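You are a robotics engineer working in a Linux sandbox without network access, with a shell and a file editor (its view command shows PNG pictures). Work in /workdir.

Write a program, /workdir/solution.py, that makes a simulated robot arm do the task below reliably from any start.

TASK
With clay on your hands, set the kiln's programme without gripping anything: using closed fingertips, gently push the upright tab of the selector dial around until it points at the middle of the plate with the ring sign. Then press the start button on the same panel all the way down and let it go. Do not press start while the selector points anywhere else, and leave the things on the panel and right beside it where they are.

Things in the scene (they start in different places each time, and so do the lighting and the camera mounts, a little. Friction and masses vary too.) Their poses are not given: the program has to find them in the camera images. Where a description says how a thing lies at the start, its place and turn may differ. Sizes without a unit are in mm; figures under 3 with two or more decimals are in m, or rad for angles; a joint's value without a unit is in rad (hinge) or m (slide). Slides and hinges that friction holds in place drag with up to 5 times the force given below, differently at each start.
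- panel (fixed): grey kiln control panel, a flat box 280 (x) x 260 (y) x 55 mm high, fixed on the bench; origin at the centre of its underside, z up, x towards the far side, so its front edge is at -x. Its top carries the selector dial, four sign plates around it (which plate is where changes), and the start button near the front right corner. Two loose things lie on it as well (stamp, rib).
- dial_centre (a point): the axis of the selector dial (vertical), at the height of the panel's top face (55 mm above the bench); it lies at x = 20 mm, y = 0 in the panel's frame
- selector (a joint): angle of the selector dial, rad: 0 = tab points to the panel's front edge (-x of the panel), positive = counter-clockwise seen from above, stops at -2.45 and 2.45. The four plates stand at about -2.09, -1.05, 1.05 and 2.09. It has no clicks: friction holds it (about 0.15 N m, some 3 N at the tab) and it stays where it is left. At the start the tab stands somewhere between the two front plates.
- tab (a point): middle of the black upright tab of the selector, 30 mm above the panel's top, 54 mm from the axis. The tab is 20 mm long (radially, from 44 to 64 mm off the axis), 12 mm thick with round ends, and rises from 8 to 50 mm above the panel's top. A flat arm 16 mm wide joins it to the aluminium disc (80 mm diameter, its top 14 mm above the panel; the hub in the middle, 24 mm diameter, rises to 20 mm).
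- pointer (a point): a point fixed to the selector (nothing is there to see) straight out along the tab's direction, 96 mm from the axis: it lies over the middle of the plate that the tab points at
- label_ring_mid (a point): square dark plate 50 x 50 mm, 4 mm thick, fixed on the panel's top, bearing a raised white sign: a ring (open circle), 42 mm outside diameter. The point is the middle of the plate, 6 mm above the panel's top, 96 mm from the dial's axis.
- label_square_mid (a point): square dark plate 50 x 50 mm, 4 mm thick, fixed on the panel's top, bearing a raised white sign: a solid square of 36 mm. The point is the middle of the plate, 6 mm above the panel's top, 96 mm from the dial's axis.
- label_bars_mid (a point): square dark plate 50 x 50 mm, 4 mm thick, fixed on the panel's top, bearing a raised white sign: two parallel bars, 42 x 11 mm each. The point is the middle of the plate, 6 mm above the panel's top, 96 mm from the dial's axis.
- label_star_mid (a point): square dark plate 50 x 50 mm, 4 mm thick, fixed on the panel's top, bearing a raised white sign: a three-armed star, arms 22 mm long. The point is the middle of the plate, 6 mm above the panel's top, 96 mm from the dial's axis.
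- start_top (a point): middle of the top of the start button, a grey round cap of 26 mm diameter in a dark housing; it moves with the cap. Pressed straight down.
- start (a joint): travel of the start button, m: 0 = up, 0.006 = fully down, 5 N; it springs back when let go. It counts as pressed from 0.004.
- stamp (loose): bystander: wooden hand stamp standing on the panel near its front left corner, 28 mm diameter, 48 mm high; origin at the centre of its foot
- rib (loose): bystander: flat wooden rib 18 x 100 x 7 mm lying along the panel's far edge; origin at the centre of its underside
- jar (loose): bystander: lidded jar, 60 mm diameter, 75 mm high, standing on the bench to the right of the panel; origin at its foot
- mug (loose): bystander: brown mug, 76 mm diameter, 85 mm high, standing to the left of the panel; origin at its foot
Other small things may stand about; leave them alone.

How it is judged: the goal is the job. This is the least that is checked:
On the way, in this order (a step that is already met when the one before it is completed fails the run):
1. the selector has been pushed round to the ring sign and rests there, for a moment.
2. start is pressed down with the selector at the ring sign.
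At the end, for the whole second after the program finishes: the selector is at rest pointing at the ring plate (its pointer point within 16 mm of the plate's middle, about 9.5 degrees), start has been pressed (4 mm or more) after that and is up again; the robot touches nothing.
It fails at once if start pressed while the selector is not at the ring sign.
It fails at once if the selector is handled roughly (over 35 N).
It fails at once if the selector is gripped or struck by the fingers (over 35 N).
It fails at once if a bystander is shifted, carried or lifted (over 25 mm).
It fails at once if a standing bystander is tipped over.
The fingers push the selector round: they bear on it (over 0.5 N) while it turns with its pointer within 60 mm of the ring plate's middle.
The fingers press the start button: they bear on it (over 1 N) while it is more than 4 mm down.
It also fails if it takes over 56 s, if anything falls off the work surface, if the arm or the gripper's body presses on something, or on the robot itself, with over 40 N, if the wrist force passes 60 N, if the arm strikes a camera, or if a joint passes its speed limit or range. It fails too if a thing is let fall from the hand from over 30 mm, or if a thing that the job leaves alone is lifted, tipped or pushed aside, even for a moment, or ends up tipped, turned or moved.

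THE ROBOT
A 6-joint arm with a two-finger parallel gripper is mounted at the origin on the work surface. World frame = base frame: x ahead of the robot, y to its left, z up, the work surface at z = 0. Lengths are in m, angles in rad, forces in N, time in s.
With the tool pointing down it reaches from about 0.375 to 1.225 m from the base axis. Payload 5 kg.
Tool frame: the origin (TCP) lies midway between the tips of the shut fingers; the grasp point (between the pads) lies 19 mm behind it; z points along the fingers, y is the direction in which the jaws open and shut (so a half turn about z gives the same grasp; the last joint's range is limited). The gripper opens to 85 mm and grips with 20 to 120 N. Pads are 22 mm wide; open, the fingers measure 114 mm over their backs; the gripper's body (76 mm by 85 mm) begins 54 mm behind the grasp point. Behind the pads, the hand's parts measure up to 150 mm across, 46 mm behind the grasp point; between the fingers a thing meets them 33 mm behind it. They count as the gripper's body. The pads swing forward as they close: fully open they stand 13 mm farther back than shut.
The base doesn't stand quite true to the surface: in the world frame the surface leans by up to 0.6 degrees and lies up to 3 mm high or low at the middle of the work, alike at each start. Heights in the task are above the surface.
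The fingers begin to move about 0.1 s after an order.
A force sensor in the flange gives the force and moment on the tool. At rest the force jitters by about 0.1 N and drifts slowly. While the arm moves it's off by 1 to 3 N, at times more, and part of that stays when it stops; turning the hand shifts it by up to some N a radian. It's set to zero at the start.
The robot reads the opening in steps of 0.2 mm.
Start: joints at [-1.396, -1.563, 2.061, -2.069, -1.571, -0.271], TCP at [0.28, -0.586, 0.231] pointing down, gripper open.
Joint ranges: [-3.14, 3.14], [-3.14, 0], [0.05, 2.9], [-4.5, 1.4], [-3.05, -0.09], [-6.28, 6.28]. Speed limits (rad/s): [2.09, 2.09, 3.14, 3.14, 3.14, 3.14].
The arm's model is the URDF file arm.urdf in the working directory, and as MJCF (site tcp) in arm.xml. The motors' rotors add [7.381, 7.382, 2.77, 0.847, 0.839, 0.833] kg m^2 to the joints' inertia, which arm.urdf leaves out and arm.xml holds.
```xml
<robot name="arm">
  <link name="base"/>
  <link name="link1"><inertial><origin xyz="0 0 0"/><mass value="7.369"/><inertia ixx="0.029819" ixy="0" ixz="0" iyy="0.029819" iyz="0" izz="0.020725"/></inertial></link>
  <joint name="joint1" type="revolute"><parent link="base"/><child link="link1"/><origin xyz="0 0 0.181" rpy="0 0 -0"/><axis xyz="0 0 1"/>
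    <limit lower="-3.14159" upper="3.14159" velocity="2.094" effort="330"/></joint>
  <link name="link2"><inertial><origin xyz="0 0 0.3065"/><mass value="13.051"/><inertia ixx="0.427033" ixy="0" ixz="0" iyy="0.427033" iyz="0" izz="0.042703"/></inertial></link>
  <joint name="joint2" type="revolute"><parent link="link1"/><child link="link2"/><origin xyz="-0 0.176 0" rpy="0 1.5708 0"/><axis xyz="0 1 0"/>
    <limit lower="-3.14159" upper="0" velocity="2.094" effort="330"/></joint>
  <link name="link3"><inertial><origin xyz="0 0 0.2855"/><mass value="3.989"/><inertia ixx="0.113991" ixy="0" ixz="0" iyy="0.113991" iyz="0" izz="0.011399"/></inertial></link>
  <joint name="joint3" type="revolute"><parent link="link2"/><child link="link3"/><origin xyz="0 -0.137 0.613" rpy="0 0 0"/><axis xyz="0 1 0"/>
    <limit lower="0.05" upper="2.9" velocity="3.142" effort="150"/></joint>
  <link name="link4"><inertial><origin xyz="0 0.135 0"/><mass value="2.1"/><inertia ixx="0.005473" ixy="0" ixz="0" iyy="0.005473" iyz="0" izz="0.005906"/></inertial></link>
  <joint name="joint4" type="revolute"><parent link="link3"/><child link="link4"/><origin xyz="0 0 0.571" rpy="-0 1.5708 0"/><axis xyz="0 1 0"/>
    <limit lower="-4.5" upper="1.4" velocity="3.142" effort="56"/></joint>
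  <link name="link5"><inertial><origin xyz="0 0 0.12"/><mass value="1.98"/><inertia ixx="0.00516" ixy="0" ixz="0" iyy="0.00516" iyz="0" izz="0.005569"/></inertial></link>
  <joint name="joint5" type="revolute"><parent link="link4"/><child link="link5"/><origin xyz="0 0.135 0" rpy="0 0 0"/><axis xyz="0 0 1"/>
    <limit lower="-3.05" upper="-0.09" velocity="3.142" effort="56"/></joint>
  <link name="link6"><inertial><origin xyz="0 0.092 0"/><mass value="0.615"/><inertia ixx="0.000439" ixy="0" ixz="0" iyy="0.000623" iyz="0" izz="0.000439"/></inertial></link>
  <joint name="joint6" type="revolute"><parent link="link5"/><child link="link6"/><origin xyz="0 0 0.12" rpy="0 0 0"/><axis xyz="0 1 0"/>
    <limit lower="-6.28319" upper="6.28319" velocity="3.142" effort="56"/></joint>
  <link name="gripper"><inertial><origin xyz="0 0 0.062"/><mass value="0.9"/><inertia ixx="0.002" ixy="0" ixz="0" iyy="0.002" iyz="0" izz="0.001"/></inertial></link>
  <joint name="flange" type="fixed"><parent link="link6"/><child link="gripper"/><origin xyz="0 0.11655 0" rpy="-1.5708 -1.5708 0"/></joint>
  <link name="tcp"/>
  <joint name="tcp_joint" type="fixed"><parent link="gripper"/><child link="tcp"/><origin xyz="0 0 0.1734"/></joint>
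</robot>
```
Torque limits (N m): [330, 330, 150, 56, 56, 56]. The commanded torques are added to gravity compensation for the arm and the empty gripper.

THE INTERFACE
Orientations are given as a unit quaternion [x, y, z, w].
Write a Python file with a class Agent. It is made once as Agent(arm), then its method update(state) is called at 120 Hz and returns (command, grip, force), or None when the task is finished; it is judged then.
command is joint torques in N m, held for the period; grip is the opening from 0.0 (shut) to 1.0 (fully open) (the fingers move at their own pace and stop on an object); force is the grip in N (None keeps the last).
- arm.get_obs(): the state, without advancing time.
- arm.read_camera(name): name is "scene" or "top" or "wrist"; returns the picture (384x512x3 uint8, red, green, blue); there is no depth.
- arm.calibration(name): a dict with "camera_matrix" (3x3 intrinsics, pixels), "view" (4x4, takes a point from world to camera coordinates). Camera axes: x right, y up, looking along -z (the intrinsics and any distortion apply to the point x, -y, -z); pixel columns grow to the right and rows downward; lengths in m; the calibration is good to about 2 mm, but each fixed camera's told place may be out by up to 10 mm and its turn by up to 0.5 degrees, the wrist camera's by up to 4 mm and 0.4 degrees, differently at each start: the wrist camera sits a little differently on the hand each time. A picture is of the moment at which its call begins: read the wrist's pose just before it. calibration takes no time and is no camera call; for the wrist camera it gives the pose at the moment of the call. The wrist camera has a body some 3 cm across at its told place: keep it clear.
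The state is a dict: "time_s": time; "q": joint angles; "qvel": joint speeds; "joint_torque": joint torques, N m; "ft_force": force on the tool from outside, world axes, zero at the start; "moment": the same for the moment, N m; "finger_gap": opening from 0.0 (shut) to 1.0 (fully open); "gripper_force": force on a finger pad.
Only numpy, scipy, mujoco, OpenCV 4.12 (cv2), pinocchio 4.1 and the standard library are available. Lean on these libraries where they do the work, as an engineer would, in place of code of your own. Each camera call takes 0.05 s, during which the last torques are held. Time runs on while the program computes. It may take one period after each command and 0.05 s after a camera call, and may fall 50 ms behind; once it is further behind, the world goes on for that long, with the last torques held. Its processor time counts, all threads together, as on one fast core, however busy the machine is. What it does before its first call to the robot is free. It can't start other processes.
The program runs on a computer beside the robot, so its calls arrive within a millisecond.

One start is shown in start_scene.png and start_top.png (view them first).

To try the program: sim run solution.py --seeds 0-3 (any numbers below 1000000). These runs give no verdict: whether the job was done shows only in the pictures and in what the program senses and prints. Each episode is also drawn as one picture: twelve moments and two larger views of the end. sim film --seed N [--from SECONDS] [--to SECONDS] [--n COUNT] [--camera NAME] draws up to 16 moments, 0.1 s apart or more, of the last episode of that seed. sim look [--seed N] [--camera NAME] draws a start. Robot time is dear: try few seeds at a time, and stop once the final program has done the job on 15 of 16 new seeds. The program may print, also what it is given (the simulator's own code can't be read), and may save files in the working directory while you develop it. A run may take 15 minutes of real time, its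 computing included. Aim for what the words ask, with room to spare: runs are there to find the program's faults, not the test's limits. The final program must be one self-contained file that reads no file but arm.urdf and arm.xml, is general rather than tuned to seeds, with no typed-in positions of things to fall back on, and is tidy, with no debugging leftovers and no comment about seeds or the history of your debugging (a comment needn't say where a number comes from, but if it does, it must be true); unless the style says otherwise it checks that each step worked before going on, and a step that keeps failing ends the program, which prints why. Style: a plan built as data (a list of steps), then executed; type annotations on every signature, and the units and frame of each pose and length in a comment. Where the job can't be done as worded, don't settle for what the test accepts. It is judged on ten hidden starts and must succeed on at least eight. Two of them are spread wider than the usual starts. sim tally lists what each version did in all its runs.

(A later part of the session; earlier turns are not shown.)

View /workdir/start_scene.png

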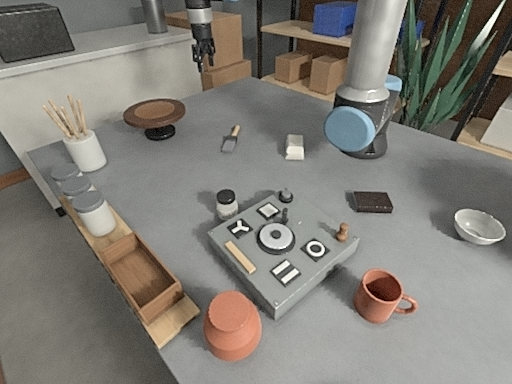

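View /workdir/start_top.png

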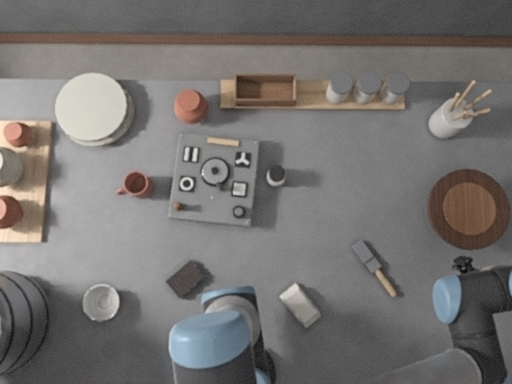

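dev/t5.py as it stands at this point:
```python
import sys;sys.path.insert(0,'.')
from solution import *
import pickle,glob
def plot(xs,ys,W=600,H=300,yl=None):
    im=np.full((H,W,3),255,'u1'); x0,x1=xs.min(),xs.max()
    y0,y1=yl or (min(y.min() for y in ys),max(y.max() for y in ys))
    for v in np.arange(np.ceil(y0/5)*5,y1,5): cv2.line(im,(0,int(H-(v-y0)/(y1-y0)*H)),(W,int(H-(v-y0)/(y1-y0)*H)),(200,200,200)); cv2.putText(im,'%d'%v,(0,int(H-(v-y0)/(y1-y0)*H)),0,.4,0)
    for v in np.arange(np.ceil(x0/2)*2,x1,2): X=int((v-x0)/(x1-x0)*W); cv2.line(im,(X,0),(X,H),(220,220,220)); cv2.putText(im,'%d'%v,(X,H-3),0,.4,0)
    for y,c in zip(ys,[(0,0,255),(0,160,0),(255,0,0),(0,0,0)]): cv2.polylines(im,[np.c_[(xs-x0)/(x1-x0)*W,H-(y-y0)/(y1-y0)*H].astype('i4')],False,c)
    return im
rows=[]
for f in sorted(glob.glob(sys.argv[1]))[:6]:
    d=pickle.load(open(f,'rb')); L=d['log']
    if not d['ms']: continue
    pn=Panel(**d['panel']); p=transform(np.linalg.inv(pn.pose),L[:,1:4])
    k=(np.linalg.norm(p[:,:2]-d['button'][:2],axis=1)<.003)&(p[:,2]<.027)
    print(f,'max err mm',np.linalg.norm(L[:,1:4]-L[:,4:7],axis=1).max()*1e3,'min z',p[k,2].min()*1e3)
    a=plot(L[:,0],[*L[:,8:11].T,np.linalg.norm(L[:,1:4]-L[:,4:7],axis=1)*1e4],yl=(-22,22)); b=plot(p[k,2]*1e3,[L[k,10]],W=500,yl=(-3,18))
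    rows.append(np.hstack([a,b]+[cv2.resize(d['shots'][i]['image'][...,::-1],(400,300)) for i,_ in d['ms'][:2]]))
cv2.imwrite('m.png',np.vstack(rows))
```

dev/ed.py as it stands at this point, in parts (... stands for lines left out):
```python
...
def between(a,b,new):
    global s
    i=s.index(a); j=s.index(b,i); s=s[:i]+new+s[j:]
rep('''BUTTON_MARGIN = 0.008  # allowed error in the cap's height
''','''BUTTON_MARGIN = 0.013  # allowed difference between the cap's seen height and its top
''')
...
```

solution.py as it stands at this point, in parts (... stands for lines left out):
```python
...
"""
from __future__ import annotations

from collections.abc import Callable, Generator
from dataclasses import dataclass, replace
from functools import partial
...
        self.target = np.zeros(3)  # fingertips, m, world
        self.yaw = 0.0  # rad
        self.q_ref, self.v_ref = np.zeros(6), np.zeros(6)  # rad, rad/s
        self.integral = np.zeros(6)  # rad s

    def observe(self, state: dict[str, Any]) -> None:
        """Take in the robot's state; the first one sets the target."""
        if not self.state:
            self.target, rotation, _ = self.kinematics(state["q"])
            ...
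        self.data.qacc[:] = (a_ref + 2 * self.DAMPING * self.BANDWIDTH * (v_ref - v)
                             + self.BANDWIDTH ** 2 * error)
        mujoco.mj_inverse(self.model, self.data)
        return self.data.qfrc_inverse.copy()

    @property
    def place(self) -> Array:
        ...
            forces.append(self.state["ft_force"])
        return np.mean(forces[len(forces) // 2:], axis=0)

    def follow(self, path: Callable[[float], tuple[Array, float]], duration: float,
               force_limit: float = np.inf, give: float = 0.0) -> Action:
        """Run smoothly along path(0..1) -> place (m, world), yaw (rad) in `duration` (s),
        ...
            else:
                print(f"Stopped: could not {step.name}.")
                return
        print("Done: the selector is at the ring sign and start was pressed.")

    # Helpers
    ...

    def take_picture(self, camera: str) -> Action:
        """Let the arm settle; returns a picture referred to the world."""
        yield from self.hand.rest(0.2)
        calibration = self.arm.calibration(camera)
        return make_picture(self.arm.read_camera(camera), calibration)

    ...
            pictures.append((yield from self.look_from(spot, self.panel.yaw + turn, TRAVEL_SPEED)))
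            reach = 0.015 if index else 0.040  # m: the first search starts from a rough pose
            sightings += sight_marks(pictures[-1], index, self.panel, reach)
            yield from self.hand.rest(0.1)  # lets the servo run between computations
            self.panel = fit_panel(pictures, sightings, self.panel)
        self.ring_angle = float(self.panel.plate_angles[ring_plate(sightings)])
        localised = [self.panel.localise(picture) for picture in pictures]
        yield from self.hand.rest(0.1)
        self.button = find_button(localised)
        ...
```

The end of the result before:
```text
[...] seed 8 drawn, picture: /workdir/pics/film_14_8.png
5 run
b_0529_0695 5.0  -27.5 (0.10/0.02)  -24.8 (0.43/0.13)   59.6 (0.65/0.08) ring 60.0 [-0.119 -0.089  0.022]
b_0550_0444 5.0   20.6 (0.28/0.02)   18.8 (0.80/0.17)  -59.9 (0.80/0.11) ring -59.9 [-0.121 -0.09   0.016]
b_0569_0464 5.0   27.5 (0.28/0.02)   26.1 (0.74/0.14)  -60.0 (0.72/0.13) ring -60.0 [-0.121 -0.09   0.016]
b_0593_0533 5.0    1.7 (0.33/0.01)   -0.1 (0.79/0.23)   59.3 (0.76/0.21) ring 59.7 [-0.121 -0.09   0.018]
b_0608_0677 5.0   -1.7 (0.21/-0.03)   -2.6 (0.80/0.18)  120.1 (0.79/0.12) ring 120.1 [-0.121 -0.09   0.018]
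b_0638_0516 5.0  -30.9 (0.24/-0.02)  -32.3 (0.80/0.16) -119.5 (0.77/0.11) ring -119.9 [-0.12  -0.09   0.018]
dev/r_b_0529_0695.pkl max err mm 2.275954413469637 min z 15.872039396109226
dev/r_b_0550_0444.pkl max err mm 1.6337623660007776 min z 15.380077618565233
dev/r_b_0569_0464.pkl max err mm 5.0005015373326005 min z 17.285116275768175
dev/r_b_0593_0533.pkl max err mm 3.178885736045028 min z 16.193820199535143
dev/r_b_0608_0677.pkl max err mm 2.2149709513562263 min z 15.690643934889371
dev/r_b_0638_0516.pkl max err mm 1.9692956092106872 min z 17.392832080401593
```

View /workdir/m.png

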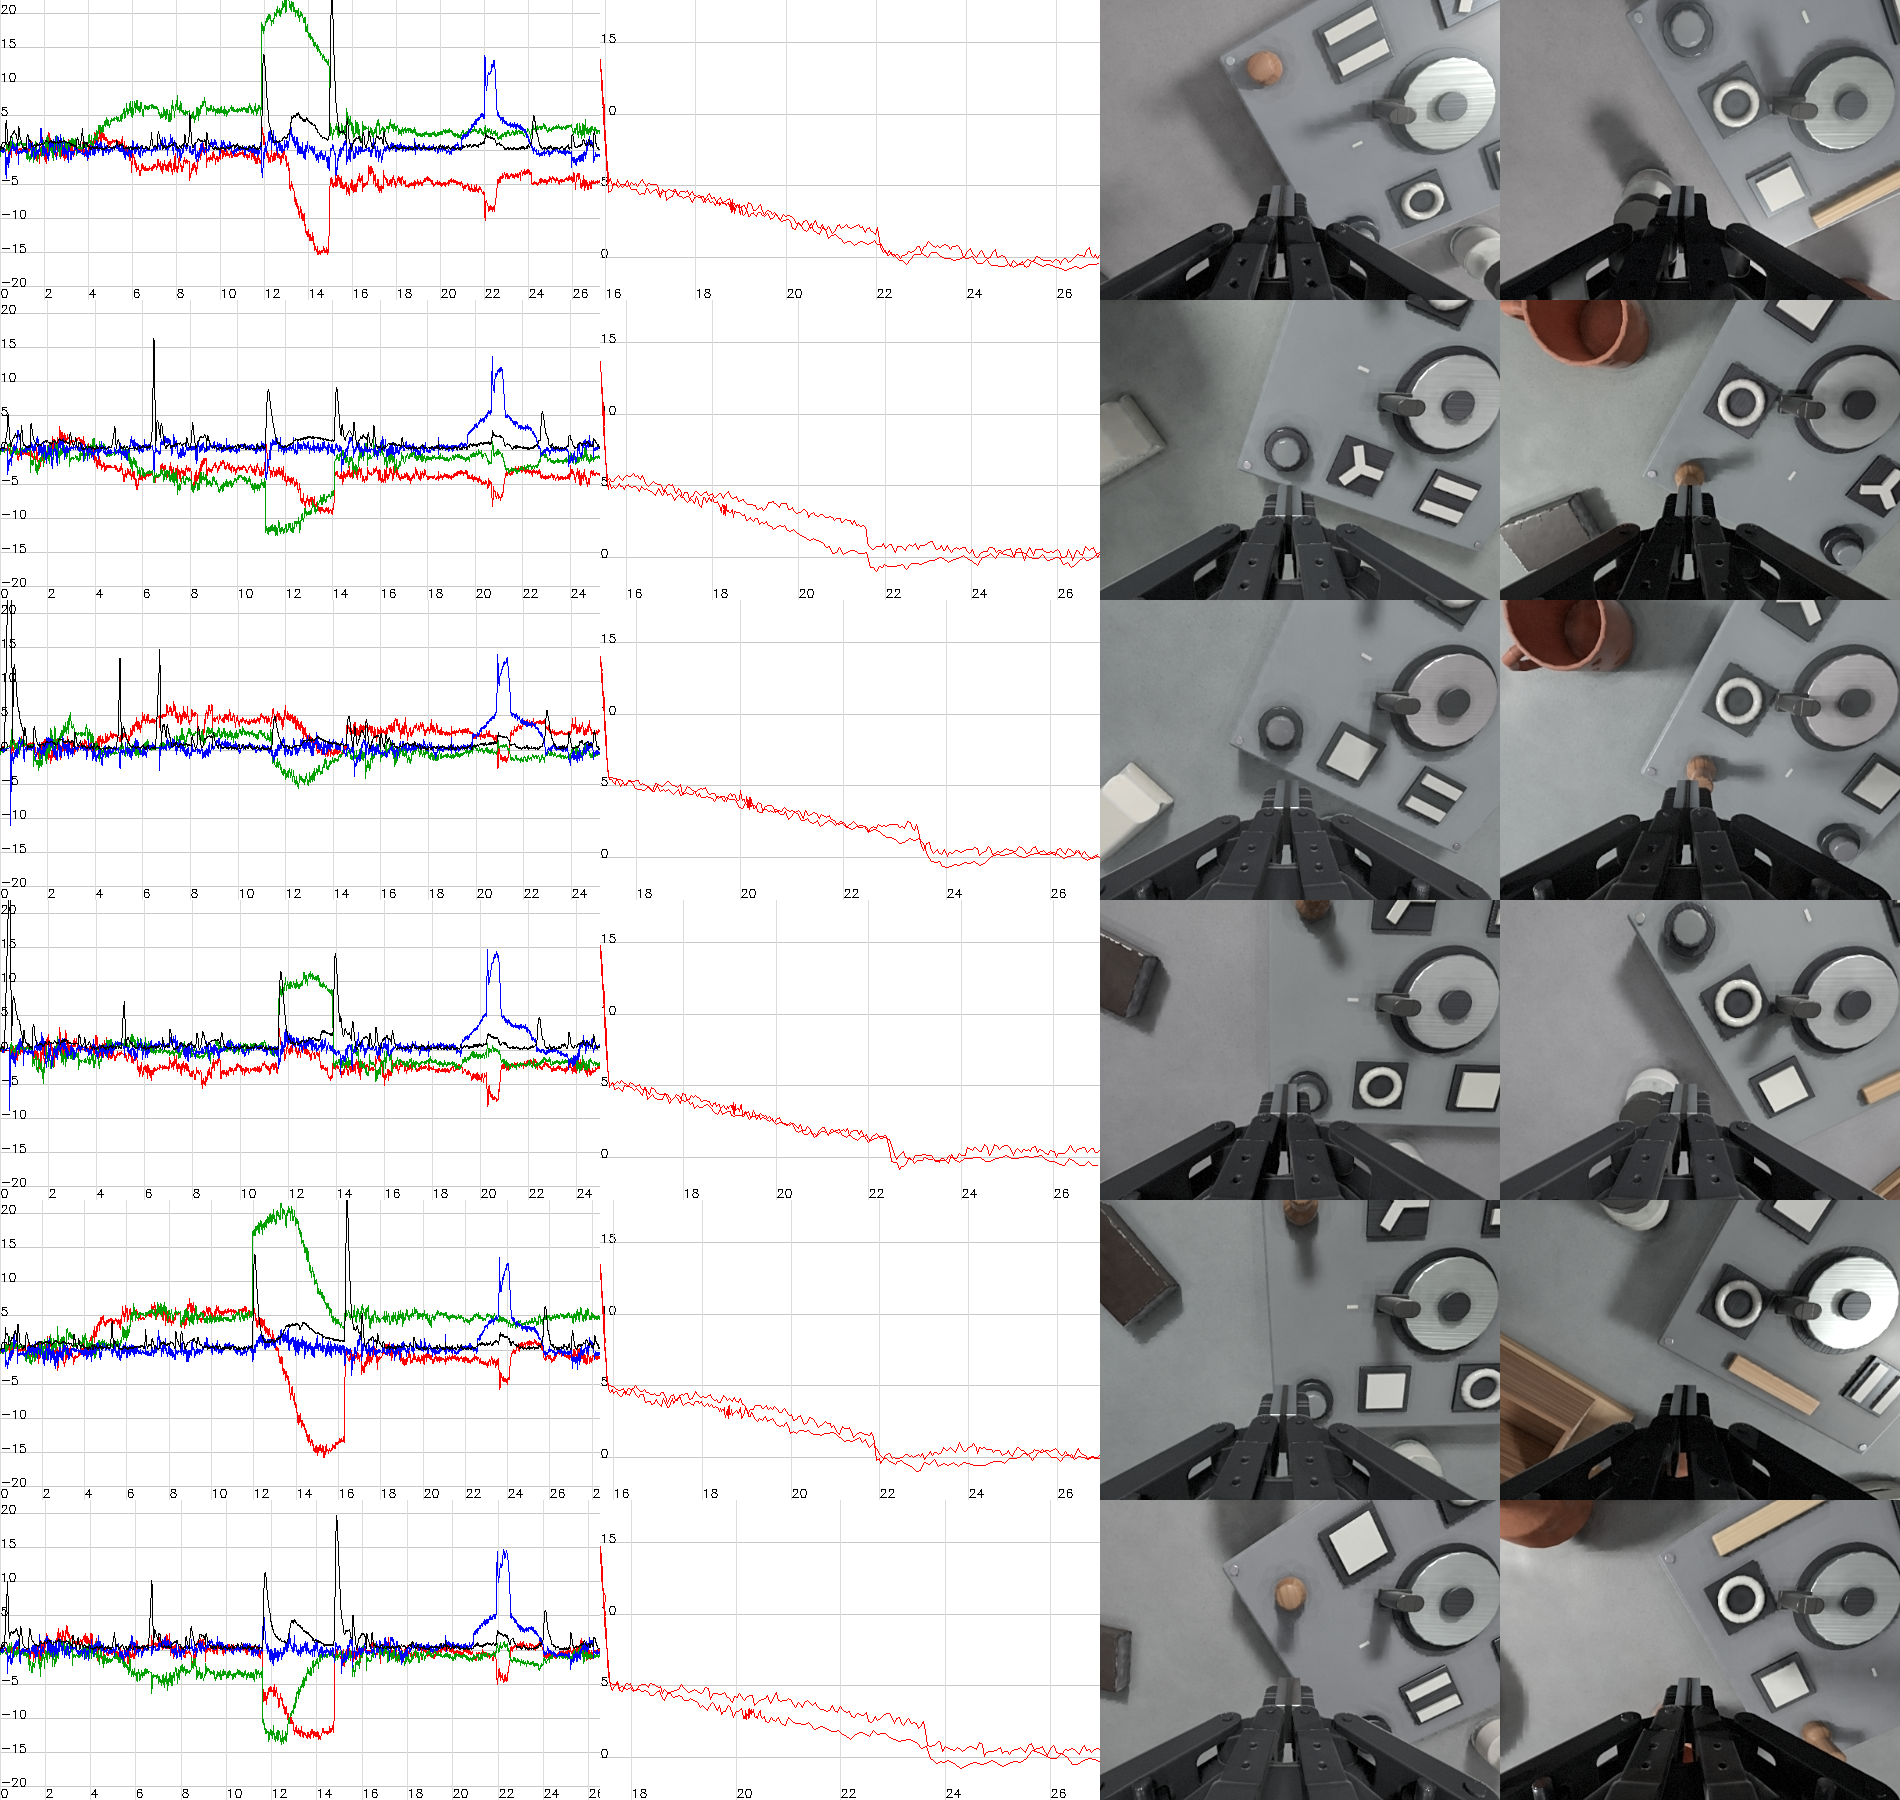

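```bash
cd /workdir; cat > dev/ed3.py <<'E'
exec(open('dev/ed.py').read().split("rep('''BUTTON_MARGIN")[0])
rep("from collections.abc","from collections import deque\nfrom collections.abc")
rep('''        self.integral = np.zeros(6)  # rad s
''','''        self.integral = np.zeros(6)  # rad s
        self.recent_torques: deque[Array] = deque(maxlen=12)  # N m
        self.coasting = False
''')
rep('''        return self.data.qfrc_inverse.copy()
''','''        self.recent_torques.append(self.data.qfrc_inverse.copy())
        return np.mean(self.recent_torques, axis=0) if self.coasting else self.recent_torques[-1]
''')
rep('''    def follow(''','''    def settle(self) -> Action:
        """Come to rest and end on averaged torques, which are safe to hold while the program
        takes or analyses a picture."""
        yield from self.rest(0.25)
        self.coasting = True
        yield
        self.coasting = False

    def follow(''')
rep('''        yield from self.hand.rest(0.2)
        calibration''','''        yield from self.hand.settle()
        calibration''')
rep("yield from self.hand.rest(0.1)  # lets the servo run between computations","yield from self.hand.settle()")
s=s.replace("yield from self.hand.rest(0.1)","yield from self.hand.settle()")
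rep('''        print("Done: the selector is at the ring sign and start was pressed.")''','''        error = np.degrees(self.tab_angle - self.ring_angle)
        print(f"Done: start was pressed with the selector {error:.1f} degrees off the ring.")''')
open('solution.py','w').write(s)
E
python3 dev/ed3.py
(cat solution.py dev/tail.py; cat <<'E'
TAG='c'
_B=Agent
class Agent(_B):
    n=0
    def push_tab(s,goal):
        global PUSH_FORCE_LIMIT
        s.n+=1; PUSH_FORCE_LIMIT=7 if s.n==1 else 30
        yield from super().push_tab(goal+(np.sign(goal)*.2 if s.n==2 else 0))
E
) > dev/faults.py; sim run dev/faults.py --seeds 5; python3 dev/t5.py 'dev/r_c*'; awk 'length>100' solution.py; python3 -m pyflakes solution.py; cat solution.py
```

View /workdir/m.png

```text
seed 5: ran (41.83 s)
  peaks (forces smoothed over 0.04 s; joint_speed as a share of its limit): {'wrist_N': 13.68, 'joint_speed': 0.65}
  printed:
    survey t=7.9 [638.6  16.7  54.8] yaw -4.9 ring -119.9 tab -30.9 [-120.  -90.   18.]
    measure t=9.3 tab -32.3 err 87.6
    push the selector to the ring: attempt 1 failed: the fingers met a force of 9 N
    measure t=14.5 tab -32.5 err 87.4
    measure t=23.0 tab -130.9 err -11.0
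    push the selector to the ring: attempt 2 failed: the selector is -11.0 degrees off the ring
    measure t=23.9 tab -130.9 err -11.0
    measure t=30.4 tab -119.5 err 0.5
    Done: start was pressed with the selector 0.5 degrees off the ring.
    dev/r_c_0638_0516.pkl
seed 5 drawn, picture: /workdir/pics/film_15_5.png
1 run
dev/r_c_0638_0516.pkl max err mm 2.0320282773827683 min z 17.38855304897729
"""Set the kiln's programme: push the selector round to the ring sign, then press start.

Units are m, rad, N and s unless a comment says otherwise. Frames:
  world  the robot's base frame, z up.
  dial   origin on the selector's axis at the panel's top face, axes those of the panel.
  tool   origin between the shut fingertips, z along the fingers, y along the jaws' travel.
A selector angle is 0 towards -x of the dial frame and grows counter-clockwise from above.
The hand always points straight down; its yaw is the heading of tool x in the world.
"""
from __future__ import annotations

from collections import deque
from collections.abc import Callable, Generator
from dataclasses import dataclass, replace
from functools import partial
from typing import Any

import cv2
import mujoco
import numpy as np
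from scipy.optimize import least_squares
from scipy.spatial.transform import Rotation

cv2.setNumThreads(1)

Array = np.ndarray
Action = Generator[None, None, Any]  # yields once per control period

# The panel. Lengths in m, heights above its top face (dial frame).
PANEL_HEIGHT = 0.055  # top face above the bench
PLATE_ANGLES = np.array([-2.09, -1.05, 1.05, 2.09])  # nominal selector angles, rad
PLATE_RADIUS, PLATE_HALF, SIGN_HEIGHT = 0.096, 0.025, 0.006
DISC_RADIUS, DISC_HEIGHT, HUB_RADIUS = 0.040, 0.014, 0.012
COLLAR_RADIUS = 0.046  # dark ring round the disc
TAB_RADIUS, TAB_HALF_LENGTH, TAB_HALF_THICK, TAB_TOP = 0.054, 0.010, 0.006, 0.050
CAP_RADIUS = 0.013
BUTTON_TRAVEL = 0.006
FRONT_RIGHT_CORNER = np.array([-0.160, -0.130])  # x, y in the dial frame

# The hand and its motions. Lengths in m, heights of the fingertips in the dial frame.
PERIOD = 1 / 120  # s
PAD_HALF_WIDTH = 0.011  # along tool x
GRIP_FORCE = 30.0  # N, holds the fingers shut on each other
TRAVEL_HEIGHT, SURVEY_HEIGHT, HOVER_HEIGHT, PUSH_HEIGHT = 0.250, 0.195, 0.085, 0.028
SURVEY_TURNS = (-np.pi / 2, 0.0, np.pi / 2)  # hand yaw relative to the panel, rad
SURVEY_OFFSET = 0.045  # camera ahead of the dial's axis, along tool x
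TAB_VIEW = (0.135, 0.025)  # camera's radial and tangential place that shows the tab on the disc
LANDING_GAP, PARTING_GAP = 0.014, 0.008  # between pad and tab before and after a push
BUTTON_MARGIN = 0.013  # allowed difference between the cap's seen height and its top
TRAVEL_SPEED, LOCAL_SPEED, LANDING_SPEED = 0.60, 0.25, 0.07  # peak, m/s
PUSH_SPEED, PRESS_SPEED = 0.040, 0.006  # peak, m/s
TURN_SPEED = 2.0  # peak, rad/s
ACCELERATION = 1.2  # peak, m/s^2
BUMP_FORCE, PUSH_FORCE_LIMIT, PRESS_FORCE = 10.0, 30.0, 13.0  # N
MIN_SPRING_FORCE = 1.0  # N, from the button when it is half-way up
PUSH_GIVE, MAX_GIVE = 0.0004, 0.003  # vertical yielding during a push: m/s per N, and m
SELECTOR_TOLERANCE = np.radians(4.0)
TIME_LIMIT = 48.0  # s, after which no step is begun

# Vision.
OVERVIEW_STEP, DETAIL_STEP = 0.004, 0.001  # m a pixel in plan views
MIN_OVERVIEW_MATCH, MIN_MARK_MATCH = 0.30, 0.70  # normalised correlation
MIN_TAB_CONTRAST, MIN_CAP_CONTRAST = 0.25, 0.08  # log ratio of brightness across an outline
BLACK_LEVEL = 10.0  # grey value added before ratios are taken, against noise in the dark
WARMTH_WEIGHT = 5.0  # worth of the tab's warm hue against its darkness


class StepFailed(Exception):
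    """A step's check did not pass; the message says why."""


# ---------------------------------------------------------------- geometry

def radial(angle: float | Array) -> Array:
    """Unit vector(s) along the tab at a selector angle (rad), dial frame."""
    return np.stack([-np.cos(angle), -np.sin(angle), np.zeros_like(angle)], axis=-1)


def tangent(angle: float | Array) -> Array:
    """Unit vector(s) in which the tab moves as the selector angle (rad) grows, dial frame."""
    return radial(angle + np.pi / 2)


def up(height: float) -> Array:
    """A vertical vector of that length (m)."""
    return np.array([0.0, 0.0, height])


def pointing_down(yaw: float) -> Array:
    """Rotation from tool to world for a hand that points down with that yaw (rad)."""
    c, s = np.cos(yaw), np.sin(yaw)
    return np.array([[c, s, 0.0], [s, -c, 0.0], [0.0, 0.0, -1.0]])


def rigid(shift: Array, rotation_vector: Array) -> Array:
    """4x4 transform from a translation (m) and a rotation vector (rad)."""
    pose = np.eye(4)
    pose[:3, :3] = cv2.Rodrigues(rotation_vector)[0]
    pose[:3, 3] = shift
    return pose


def transform(pose: Array, points: Array) -> Array:
    """Points (..., 3; m) taken through a 4x4 transform."""
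    return points @ pose[:3, :3].T + pose[:3, 3]


@dataclass(frozen=True)
class Picture:
    grey: Array  # float32, 0 to 255
    warmth: Array  # float32, red less blue as a share of the brightness
    intrinsics: Array  # 3x3, pixels
    view: Array  # 4x4, from the picture's reference frame to the camera, m

    def matrix(self) -> Array:
        """3x4 projection from the reference frame (m) to pixels."""
        return self.intrinsics @ np.diag([1.0, -1.0, -1.0]) @ self.view[:3]

    def project(self, points: Array) -> Array:
        """Pixel column and row of points (..., 3; m, reference frame)."""
        homogeneous = transform(self.matrix(), points)
        return homogeneous[..., :2] / homogeneous[..., 2:]

    def plan_view(self, centre: Array, half: float, step: float) -> Array:
        """The level square of half-width `half` round `centre` (m, reference frame), seen from
        above at `step` m a pixel; columns run along x and rows along y."""
        n = round(half / step)
        to_plane = np.array([[step, 0, centre[0] - n * step], [0, step, centre[1] - n * step],
                             [0, 0, centre[2]], [0, 0, 1]])
        return cv2.warpPerspective(self.grey, self.matrix() @ to_plane, (2 * n + 1, 2 * n + 1),
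                                   flags=cv2.INTER_LINEAR | cv2.WARP_INVERSE_MAP,
                                   borderMode=cv2.BORDER_REPLICATE)


def make_picture(rgb: Array, calibration: dict[str, Any]) -> Picture:
    """A camera's image and calibration as a picture referred to the world."""
    colour = rgb.astype(np.float32)
    grey = cv2.cvtColor(colour, cv2.COLOR_RGB2GRAY)
    warmth = cv2.GaussianBlur((colour[..., 0] - colour[..., 2]) / (grey + BLACK_LEVEL), (0, 0), 0.8)
    return Picture(grey, warmth, np.array(calibration["camera_matrix"]),
                   np.array(calibration["view"]))


@dataclass(frozen=True)
class Panel:
    pose: Array  # 4x4, dial frame to world, m
    mount_error: Array  # 4x4, told wrist camera frame to the true one, m
    plate_angles: Array  # selector angle of each plate, rad

    @property
    def yaw(self) -> float:
        """Heading of the panel's x axis in the world, rad."""
        return float(np.arctan2(self.pose[1, 0], self.pose[0, 0]))

    def localise(self, picture: Picture) -> Picture:
        """A wrist picture with its reference changed from the world to the dial frame."""
        return replace(picture, view=self.mount_error @ picture.view @ self.pose)


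# ---------------------------------------------------------------- vision

def draw(shape: Callable[[Array, Array], Array], half: float, step: float) -> Array:
    """Anti-aliased plan view of shape(x, y), half-width `half` (m), at `step` m a pixel."""
    size, fine = 2 * round(half / step) + 1, 3
    axis = (np.arange(size * fine) - (size * fine - 1) / 2) * step / fine
    image = shape(*np.meshgrid(axis, axis)).astype(np.float32)
    return cv2.GaussianBlur(cv2.resize(image, (size, size), interpolation=cv2.INTER_AREA),
                            (0, 0), 0.7)


def panel_shape(yaw: float, x: Array, y: Array) -> Array:
    """Rough brightness of dial and plates at x, y (m from the axis, world axes) for a yaw (rad)."""
    x, y = np.cos(yaw) * x + np.sin(yaw) * y, np.cos(yaw) * y - np.sin(yaw) * x
    r = np.hypot(x, y)
    shade = np.select([r < HUB_RADIUS, r < DISC_RADIUS, r < COLLAR_RADIUS], [-1.0, 0.4, -1.0])
    for mid in PLATE_RADIUS * radial(PLATE_ANGLES):
        away = np.maximum(abs(x - mid[0]), abs(y - mid[1]))
        shade += np.select([away < 0.018, away < PLATE_HALF], [0.6, -0.8])
    return shade


def star_shape(x: Array, y: Array) -> Array:
    """The three-armed star at x, y (m from its middle, panel axes)."""
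    turns = np.radians([0, 120, 240])[:, None, None]
    along, across = np.cos(turns) * x + np.sin(turns) * y, np.cos(turns) * y - np.sin(turns) * x
    return ((along > 0) & (along < 0.022) & (abs(across) < 0.005)).any(axis=0)


# Where each sign is white, at x, y in m from its middle along the panel's axes.
SIGN_SHAPES: dict[str, Callable[[Array, Array], Array]] = {
    "ring": lambda x, y: abs(np.hypot(x, y) - 0.017) < 0.004,
    "square": lambda x, y: np.maximum(abs(x), abs(y)) < 0.018,
    "bars": lambda x, y: (abs(x) < 0.021) & (abs(abs(y) - 0.0135) < 0.0055),
    "star": star_shape,
}
SIGN_TEMPLATES = {name: draw(shape, 0.023, DETAIL_STEP) for name, shape in SIGN_SHAPES.items()}
DISC_TEMPLATE = draw(lambda x, y: (np.hypot(x, y) < DISC_RADIUS) * 1.0, 0.045, DETAIL_STEP)
DISC_RIM = (draw(lambda x, y: abs(np.hypot(x, y) - DISC_RADIUS) < 0.005, 0.045, DETAIL_STEP)
            > 0.5).astype(np.float32)
PANEL_TEMPLATES = {yaw: draw(partial(panel_shape, yaw), 0.124, OVERVIEW_STEP)
                   for yaw in np.radians(np.arange(-78, 79, 6))}


def best_match(image: Array, template: Array, mask: Array | None = None) -> tuple[float, Array]:
    """Best correlation of a template and its sub-pixel offset from the image's middle."""
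    scores = np.nan_to_num(cv2.matchTemplate(image, template, cv2.TM_CCOEFF_NORMED, mask=mask),
                           posinf=0.0, neginf=0.0)
    _, score, _, (col, row) = cv2.minMaxLoc(scores[1:-1, 1:-1])
    near = scores[row:row + 3, col:col + 3]
    before, after = np.array([near[1, 0], near[0, 1]]), np.array([near[1, 2], near[2, 1]])
    fraction = (after - before) / np.maximum(2 * (2 * score - before - after), 1e-6)
    return score, np.array([col, row]) + 1 + np.clip(fraction, -1, 1) - (len(scores) - 1) / 2


def find_panel(picture: Picture) -> Panel:
    """Rough panel pose from a fixed camera, searching the whole bench ahead of the robot."""
    half = 0.7  # m
    centre = np.array([half, 0.0, PANEL_HEIGHT + SIGN_HEIGHT])  # world
    bench = picture.plan_view(centre, half, OVERVIEW_STEP)
    bench -= cv2.GaussianBlur(bench, (0, 0), 8)
    matches = {yaw: best_match(bench, template) for yaw, template in PANEL_TEMPLATES.items()}
    yaw = max(matches, key=lambda key: matches[key][0])
    score, offset = matches[yaw]
    if score < MIN_OVERVIEW_MATCH:
        raise StepFailed(f"nothing looks like the panel (best match {score:.2f})")
    axis = np.append(centre[:2] + offset * OVERVIEW_STEP, PANEL_HEIGHT)  # world
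    return Panel(rigid(axis, up(yaw)), np.eye(4), PLATE_ANGLES)


@dataclass(frozen=True)
class Sighting:
    picture: int  # index of the picture
    mark: int  # index into mark_points
    name: str  # a sign's name, or "disc"
    pixel: Array  # column, row


def mark_points(plate_angles: Array) -> Array:
    """Middles of the four plates and of the disc's top, m, dial frame."""
    return np.vstack([PLATE_RADIUS * radial(plate_angles) + up(SIGN_HEIGHT), up(DISC_HEIGHT)])


def sight_marks(picture: Picture, index: int, panel: Panel, reach: float) -> list[Sighting]:
    """The signs and the disc, each sought within `reach` (m) of where `panel` has it."""
    picture, sightings = panel.localise(picture), []
    for mark, point in enumerate(mark_points(panel.plate_angles)):
        if mark < len(PLATE_ANGLES):
            patch = picture.plan_view(point, PLATE_HALF + reach, DETAIL_STEP)
            matches = {name: best_match(patch, sign) for name, sign in SIGN_TEMPLATES.items()}
        else:
            patch = picture.plan_view(point, COLLAR_RADIUS + reach, DETAIL_STEP)
            matches = {"disc": best_match(patch, DISC_TEMPLATE, DISC_RIM)}
        name = max(matches, key=lambda key: matches[key][0])
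        score, offset = matches[name]
        if score > MIN_MARK_MATCH:
            pixel = picture.project(point + np.append(offset * DETAIL_STEP, 0.0))
            sightings.append(Sighting(index, mark, name, pixel))
    return sightings


def fit_panel(pictures: list[Picture], sightings: list[Sighting], guess: Panel) -> Panel:
    """Fit the panel's pose, its plates' angles and the wrist camera's mounting error together."""
    if len(sightings) < 3 * len(pictures):
        raise StepFailed("too few of the panel's marks are visible")
    # Unknowns and their expected spread: dial place (m, world), lean and yaw (rad),
    # camera shift (m) and turn (rad), plate angles (rad).
    expected = np.r_[guess.pose[:2, 3], PANEL_HEIGHT, 0, 0, guess.yaw, np.zeros(6), PLATE_ANGLES]
    spread = np.r_[0.05, 0.05, 0.002, 0.006, 0.006, 0.2, [0.0025] * 3, [0.004] * 3, [0.04] * 4]
    pixel_noise = 0.3
    pixels = np.array([s.pixel for s in sightings])
    which = ([s.picture for s in sightings], [s.mark for s in sightings])

    def unpack(scaled: Array) -> Panel:
        x = expected + scaled * spread
        pose = rigid(x[:3], np.append(x[3:5], 0.0)) @ rigid(np.zeros(3), up(x[5]))
        return Panel(pose, rigid(x[6:9], x[9:12]), x[12:])

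    def misses(panel: Panel) -> Array:
        points = mark_points(panel.plate_angles)
        return np.array([panel.localise(p).project(points) for p in pictures])[which] - pixels

    solution = least_squares(lambda x: np.r_[misses(unpack(x)).ravel() / pixel_noise, x],
                             np.zeros(len(expected)), loss="soft_l1", f_scale=2.0,
                             ftol=1e-4, max_nfev=25)
    panel = unpack(solution.x)
    miss = np.median(np.linalg.norm(misses(panel), axis=1))
    if miss > 1.5:
        raise StepFailed(f"the marks do not fit the panel's layout ({miss:.1f} pixels off)")
    return panel


def ring_plate(sightings: list[Sighting]) -> int:
    """Index of the plate that bears the ring; all pictures must agree."""
    votes = [s.mark for s in sightings if s.name == "ring"]
    if len(votes) < 2 or any((s.mark == votes[0]) != (s.name == "ring") for s in sightings):
        raise StepFailed("the ring sign was not seen clearly on exactly one plate")
< truncated lines 313-412 >
...asting = False

    def observe(self, state: dict[str, Any]) -> None:
        """Take in the robot's state; the first one sets the target."""
        if not self.state:
            self.target, rotation, _ = self.kinematics(state["q"])
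            self.yaw = float(np.arctan2(rotation[1, 0], rotation[0, 0]))
            self.q_ref = self.solve(np.array(state["q"]))
        self.state = state

    def kinematics(self, q: Array) -> tuple[Array, Array, Array]:
        """Tool place (m), rotation and Jacobian in the world at joint angles q (rad)."""
        self.data.qpos[:] = q
        mujoco.mj_kinematics(self.model, self.data)
        mujoco.mj_comPos(self.model, self.data)
        site, jacobian = self.data.site("tcp"), np.zeros((6, 6))
        mujoco.mj_jacSite(self.model, self.data, jacobian[:3], jacobian[3:], site.id)
        return site.xpos.copy(), site.xmat.reshape(3, 3).copy(), jacobian

    def solve(self, q: Array) -> Array:
        """Joint angles (rad) near q that put the hand on its target."""
        for _ in range(2):
            place, rotation, jacobian = self.kinematics(q)
            turn = Rotation.from_matrix(pointing_down(self.yaw) @ rotation.T).as_rotvec()
            q = q + np.linalg.solve(jacobian, np.r_[self.target - place, turn])
        return q

    def torques(self) -> Array:
        """Joint torques (N m) for this period."""
        q_ref = self.solve(self.q_ref)
        v_ref = (q_ref - self.q_ref) / PERIOD
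        a_ref = np.clip((v_ref - self.v_ref) / PERIOD, -10.0, 10.0)  # rad/s^2
        self.q_ref, self.v_ref = q_ref, v_ref
        q, v = self.state["q"], self.state["qvel"]
        self.integral += (q_ref - q) * PERIOD
        self.data.qpos[:], self.data.qvel[:] = q, v
        error = q_ref - q + self.INTEGRAL_RATE * self.integral
        self.data.qacc[:] = (a_ref + 2 * self.DAMPING * self.BANDWIDTH * (v_ref - v)
                             + self.BANDWIDTH ** 2 * error)
        mujoco.mj_inverse(self.model, self.data)
        self.recent_torques.append(self.data.qfrc_inverse.copy())
        return np.mean(self.recent_torques, axis=0) if self.coasting else self.recent_torques[-1]

    @property
    def place(self) -> Array:
        """Measured place of the fingertips, m, world."""
        return self.kinematics(self.state["q"])[0]

    def rest(self, duration: float) -> Action:
        """Hold still for `duration` (s); returns the mean force reading (N, world) late in it."""
        forces = []
        for _ in range(round(duration / PERIOD)):
            yield
            forces.append(self.state["ft_force"])
        return np.mean(forces[len(forces) // 2:], axis=0)

    def settle(self) -> Action:
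        """Come to rest and end on averaged torques, which are safe to hold while the program
        takes or analyses a picture."""
        yield from self.rest(0.25)
        self.coasting = True
        yield
        self.coasting = False

    def follow(self, path: Callable[[float], tuple[Array, float]], duration: float,
               force_limit: float = np.inf, give: float = 0.0) -> Action:
        """Run smoothly along path(0..1) -> place (m, world), yaw (rad) in `duration` (s),
        yielding to vertical force at `give` (m/s per N); gives up if the force changes by more
        than `force_limit` (N)."""
        tare, lift = np.array(self.state["ft_force"]), 0.0
        ticks = int(np.ceil(duration / PERIOD))
        for tick in range(1, ticks + 1):
            place, self.yaw = path((1 - np.cos(np.pi * tick / ticks)) / 2)
            self.target = place + up(lift)
            yield
            force = self.state["ft_force"] - tare
            if np.linalg.norm(force) > force_limit:
                raise StepFailed(f"the fingers met a force of {np.linalg.norm(force):.0f} N")
            lift = np.clip(lift + give * force[2] * PERIOD, -MAX_GIVE, MAX_GIVE)

    def move(self, goal: Array, yaw: float | None = None, speed: float = LOCAL_SPEED,
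             force_limit: float = np.inf) -> Action:
        """Move straight to `goal` (m, world) and `yaw` (rad) at no more than `speed` (m/s)."""
        start, start_yaw = self.target, self.yaw
        turn = 0.0 if yaw is None else yaw - start_yaw
        length = np.linalg.norm(goal - start)
        duration = max(np.pi / 2 * length / speed, np.pi / 2 * abs(turn) / TURN_SPEED,
                       np.pi * np.sqrt(length / (2 * ACCELERATION)), 0.3)
        yield from self.follow(lambda u: (start + u * (goal - start), start_yaw + u * turn),
                               duration, force_limit)


# ---------------------------------------------------------------- the job

@dataclass(frozen=True)
class Step:
    name: str
    action: Callable[[], Action]  # raises StepFailed if its check does not pass
    attempts: int


class Agent:
    def __init__(self, arm: Any) -> None:
        self.arm = arm
        self.hand = Hand()
        self.panel: Panel | None = None
        self.ring_angle = np.nan  # selector angle of the ring plate, rad
        self.tab_angle = np.nan  # selector angle as last seen or pushed to, rad
        self.button = np.full(3, np.nan)  # on the cap's axis near its top, m, dial frame
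        plan = [
            Step("find the panel", self.locate_panel, attempts=3),
            Step("shut the fingers", self.shut_fingers, attempts=2),
            Step("survey the panel", self.survey_panel, attempts=2),
            Step("push the selector to the ring", self.set_selector, attempts=3),
            Step("press start", self.press_start, attempts=2),
            Step("withdraw", self.withdraw, attempts=1),
        ]
        self.job = self.execute(plan)

    def update(self, state: dict[str, Any]) -> tuple[Array, float, float] | None:
        """One control period; the fingers are kept shut throughout."""
        self.hand.observe(state)
        try:
            next(self.job)
        except StopIteration:
            return None
        self.hand.observe(self.arm.get_obs())  # pictures and their analysis take time
        return self.hand.torques(), 0.0, GRIP_FORCE

    def execute(self, plan: list[Step]) -> Action:
        """Run the steps in order; one that keeps failing ends the program."""
        for step in plan:
            for attempt in range(1, step.attempts + 1):
                try:
                    if self.hand.state["time_s"] > TIME_LIMIT:
                        raise StepFailed("out of time")
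                    yield from step.action()
                    break
                except StepFailed as failure:
                    print(f"{step.name}: attempt {attempt} failed: {failure}")
                    yield from self.rise()
            else:
                print(f"Stopped: could not {step.name}.")
                return
        error = np.degrees(self.tab_angle - self.ring_angle)
        print(f"Done: start was pressed with the selector {error:.1f} degrees off the ring.")

    # Helpers

    def world(self, point: Array) -> Array:
        """A point of the dial frame in the world, m."""
        return transform(self.panel.pose, point)

    def take_picture(self, camera: str) -> Action:
        """Let the arm settle; returns a picture referred to the world."""
        yield from self.hand.settle()
        calibration = self.arm.calibration(camera)
        return make_picture(self.arm.read_camera(camera), calibration)

    def look_from(self, spot: Array, yaw: float, speed: float) -> Action:
        """Move at `speed` (m/s) until the hand is at `yaw` (rad), the camera over `spot`
        (m, world) and the fingertips level with it; returns a wrist picture."""
        camera = np.linalg.inv(self.arm.calibration("wrist")["view"])[:3, 3]  # world
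        place, rotation, _ = self.hand.kinematics(self.hand.state["q"])
        offset = (rotation.T @ (camera - place)) * [1, 1, 0]  # tool frame
        yield from self.hand.move(spot - pointing_down(yaw) @ offset, yaw, speed)
        return (yield from self.take_picture("wrist"))

    def rise(self, height: float = HOVER_HEIGHT) -> Action:
        """Lift the fingertips straight up to at least `height` (m) above the panel."""
        lift = PANEL_HEIGHT + height - self.hand.target[2]
        yield from self.hand.move(self.hand.target + up(max(lift, 0.0)))

    def pushing_yaw(self, angle: float) -> float:
        """Hand yaw (rad) that lays the pads' sides flat on the tab at a selector angle (rad)."""
        return self.panel.yaw + angle + np.pi / 2

    def beside_tab(self, angle: float, side: float, gap: float, height: float) -> Array:
        """Fingertip place (m, world) `gap` (m) from the tab at a selector angle (rad), at
        `height` (m, dial frame), on its counter-clockwise (+1) or clockwise (-1) side."""
        aside = side * (TAB_HALF_THICK + PAD_HALF_WIDTH + gap)
        return self.world(TAB_RADIUS * radial(angle) + aside * tangent(angle) + up(height))

    def push_tab(self, goal: float) -> Action:
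        """Push the tab to a selector angle (rad) with the sides of the shut pads; the hand turns
        with the dial, so that the pads do not slide on the tab."""
        hand, side = self.hand, -np.sign(goal - self.tab_angle)
        first = self.tab_angle + side * LANDING_GAP / TAB_RADIUS

        def arc(u: float) -> tuple[Array, float]:
            angle = first + u * (goal - first)
            return self.beside_tab(angle, side, 0.0, PUSH_HEIGHT), self.pushing_yaw(angle)

        yield from hand.move(self.beside_tab(first, side, 0.0, HOVER_HEIGHT),
                             self.pushing_yaw(first))
        yield from hand.rest(0.1)
        yield from hand.move(arc(0.0)[0], speed=LANDING_SPEED, force_limit=BUMP_FORCE)
        yield from hand.rest(0.2)
        duration = max(np.pi / 2 * abs(goal - first) * TAB_RADIUS / PUSH_SPEED, 2.0)
        try:
            yield from hand.follow(arc, duration, PUSH_FORCE_LIMIT, PUSH_GIVE)
        except StepFailed:
            yield from self.leave_tab(side)
            raise
        yield from hand.rest(0.3)
        yield from self.leave_tab(side)

    def leave_tab(self, side: float) -> Action:
        """Note how far the tab was pushed, back away from that side (+1 or -1) of it and rise."""
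        self.tab_angle = self.hand.yaw - self.pushing_yaw(0.0)
        yield from self.hand.move(self.beside_tab(self.tab_angle, side, PARTING_GAP, PUSH_HEIGHT),
                                  speed=PUSH_SPEED)
        yield from self.rise()

    def measure_selector(self) -> Action:
        """Look at the tab from close by, in front of the bright disc; returns the angle (rad)
        by which the selector is off the ring plate."""
        for _ in range(3):
            guess = self.tab_angle
            spot = TAB_VIEW[0] * radial(guess) - TAB_VIEW[1] * tangent(guess) + up(HOVER_HEIGHT)
            picture = yield from self.look_from(self.world(spot), self.pushing_yaw(guess),
                                                LOCAL_SPEED)
            angle, contrast = find_tab([self.panel.localise(picture)],
                                       guess + np.arange(-0.6, 0.6, 0.008), tab_inner_rim)
            if contrast < MIN_TAB_CONTRAST:
                raise StepFailed(f"the tab was not seen clearly (contrast {contrast:.2f})")
            self.tab_angle = angle
            if abs(angle - guess) < 0.2:  # rad: the viewpoint suited the tab
                return angle - self.ring_angle
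        raise StepFailed("the pictures disagree on where the tab is")

    # Steps

    def locate_panel(self) -> Action:
        """Find the panel roughly in the top camera."""
        self.panel = find_panel((yield from self.take_picture("top")))

    def shut_fingers(self) -> Action:
        """Rise to the travelling height while the fingers shut."""
        yield from self.rise(TRAVEL_HEIGHT)
        yield from self.hand.rest(0.4)
        if self.hand.state["finger_gap"] > 0.03:
            raise StepFailed("the fingers are not shut")

    def survey_panel(self) -> Action:
        """Look at the panel from three sides, which also reveals the camera's mounting error;
        find the ring plate, the button and, roughly, the tab."""
        pictures: list[Picture] = []
        sightings: list[Sighting] = []
        for index, turn in enumerate(SURVEY_TURNS):
            spot = self.world(up(SURVEY_HEIGHT) - SURVEY_OFFSET * radial(turn))
            pictures.append((yield from self.look_from(spot, self.panel.yaw + turn, TRAVEL_SPEED)))
            reach = 0.015 if index else 0.040  # m: the first search starts from a rough pose
            sightings += sight_marks(pictures[-1], index, self.panel, reach)
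            yield from self.hand.settle()
            self.panel = fit_panel(pictures, sightings, self.panel)
        self.ring_angle = float(self.panel.plate_angles[ring_plate(sightings)])
        localised = [self.panel.localise(picture) for picture in pictures]
        yield from self.hand.settle()
        self.button = find_button(localised)
        yield from self.hand.settle()
        self.tab_angle, _ = find_tab(localised, np.arange(-1.2, 1.2, 0.03), tab_silhouette)

    def set_selector(self) -> Action:
        """Push the selector to the ring plate and check by sight that it points there."""
        error = yield from self.measure_selector()
        if abs(error) > SELECTOR_TOLERANCE:
            yield from self.push_tab(self.ring_angle)
            error = yield from self.measure_selector()
        if abs(error) > SELECTOR_TOLERANCE:
            raise StepFailed(f"the selector is {np.degrees(error):.1f} degrees off the ring")

    def press_start(self) -> Action:
        """Press the button down to its stop and let it go; check that it follows the fingers up."""
        hand, cap = self.hand, self.world(self.button)
        above = cap + up(BUTTON_MARGIN)
        yield from hand.move(self.world(np.append(self.button[:2], HOVER_HEIGHT)))
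        yield from hand.move(above, speed=LANDING_SPEED, force_limit=BUMP_FORCE)
        before = yield from hand.rest(0.3)
        while hand.state["ft_force"][2] - before[2] < PRESS_FORCE:
            if hand.target[2] < cap[2] - BUTTON_TRAVEL - BUTTON_MARGIN:
                raise StepFailed("the button's stop was not felt")
            hand.target = hand.target - up(PRESS_SPEED * PERIOD)
            yield
        yield from hand.rest(0.4)
        yield from hand.move(hand.target + up(BUTTON_TRAVEL / 2), speed=PRESS_SPEED)
        half_way = yield from hand.rest(0.3)
        yield from hand.move(above, speed=2 * PRESS_SPEED)
        after = yield from hand.rest(0.3)
        spring = half_way[2] - (before[2] + after[2]) / 2
        if spring < MIN_SPRING_FORCE:
            raise StepFailed(f"the button did not spring back under the fingers ({spring:.1f} N)")

    def withdraw(self) -> Action:
        """Leave the hand still and well clear of everything."""
        yield from self.rise(SURVEY_HEIGHT)
        yield from self.hand.rest(0.3)
```

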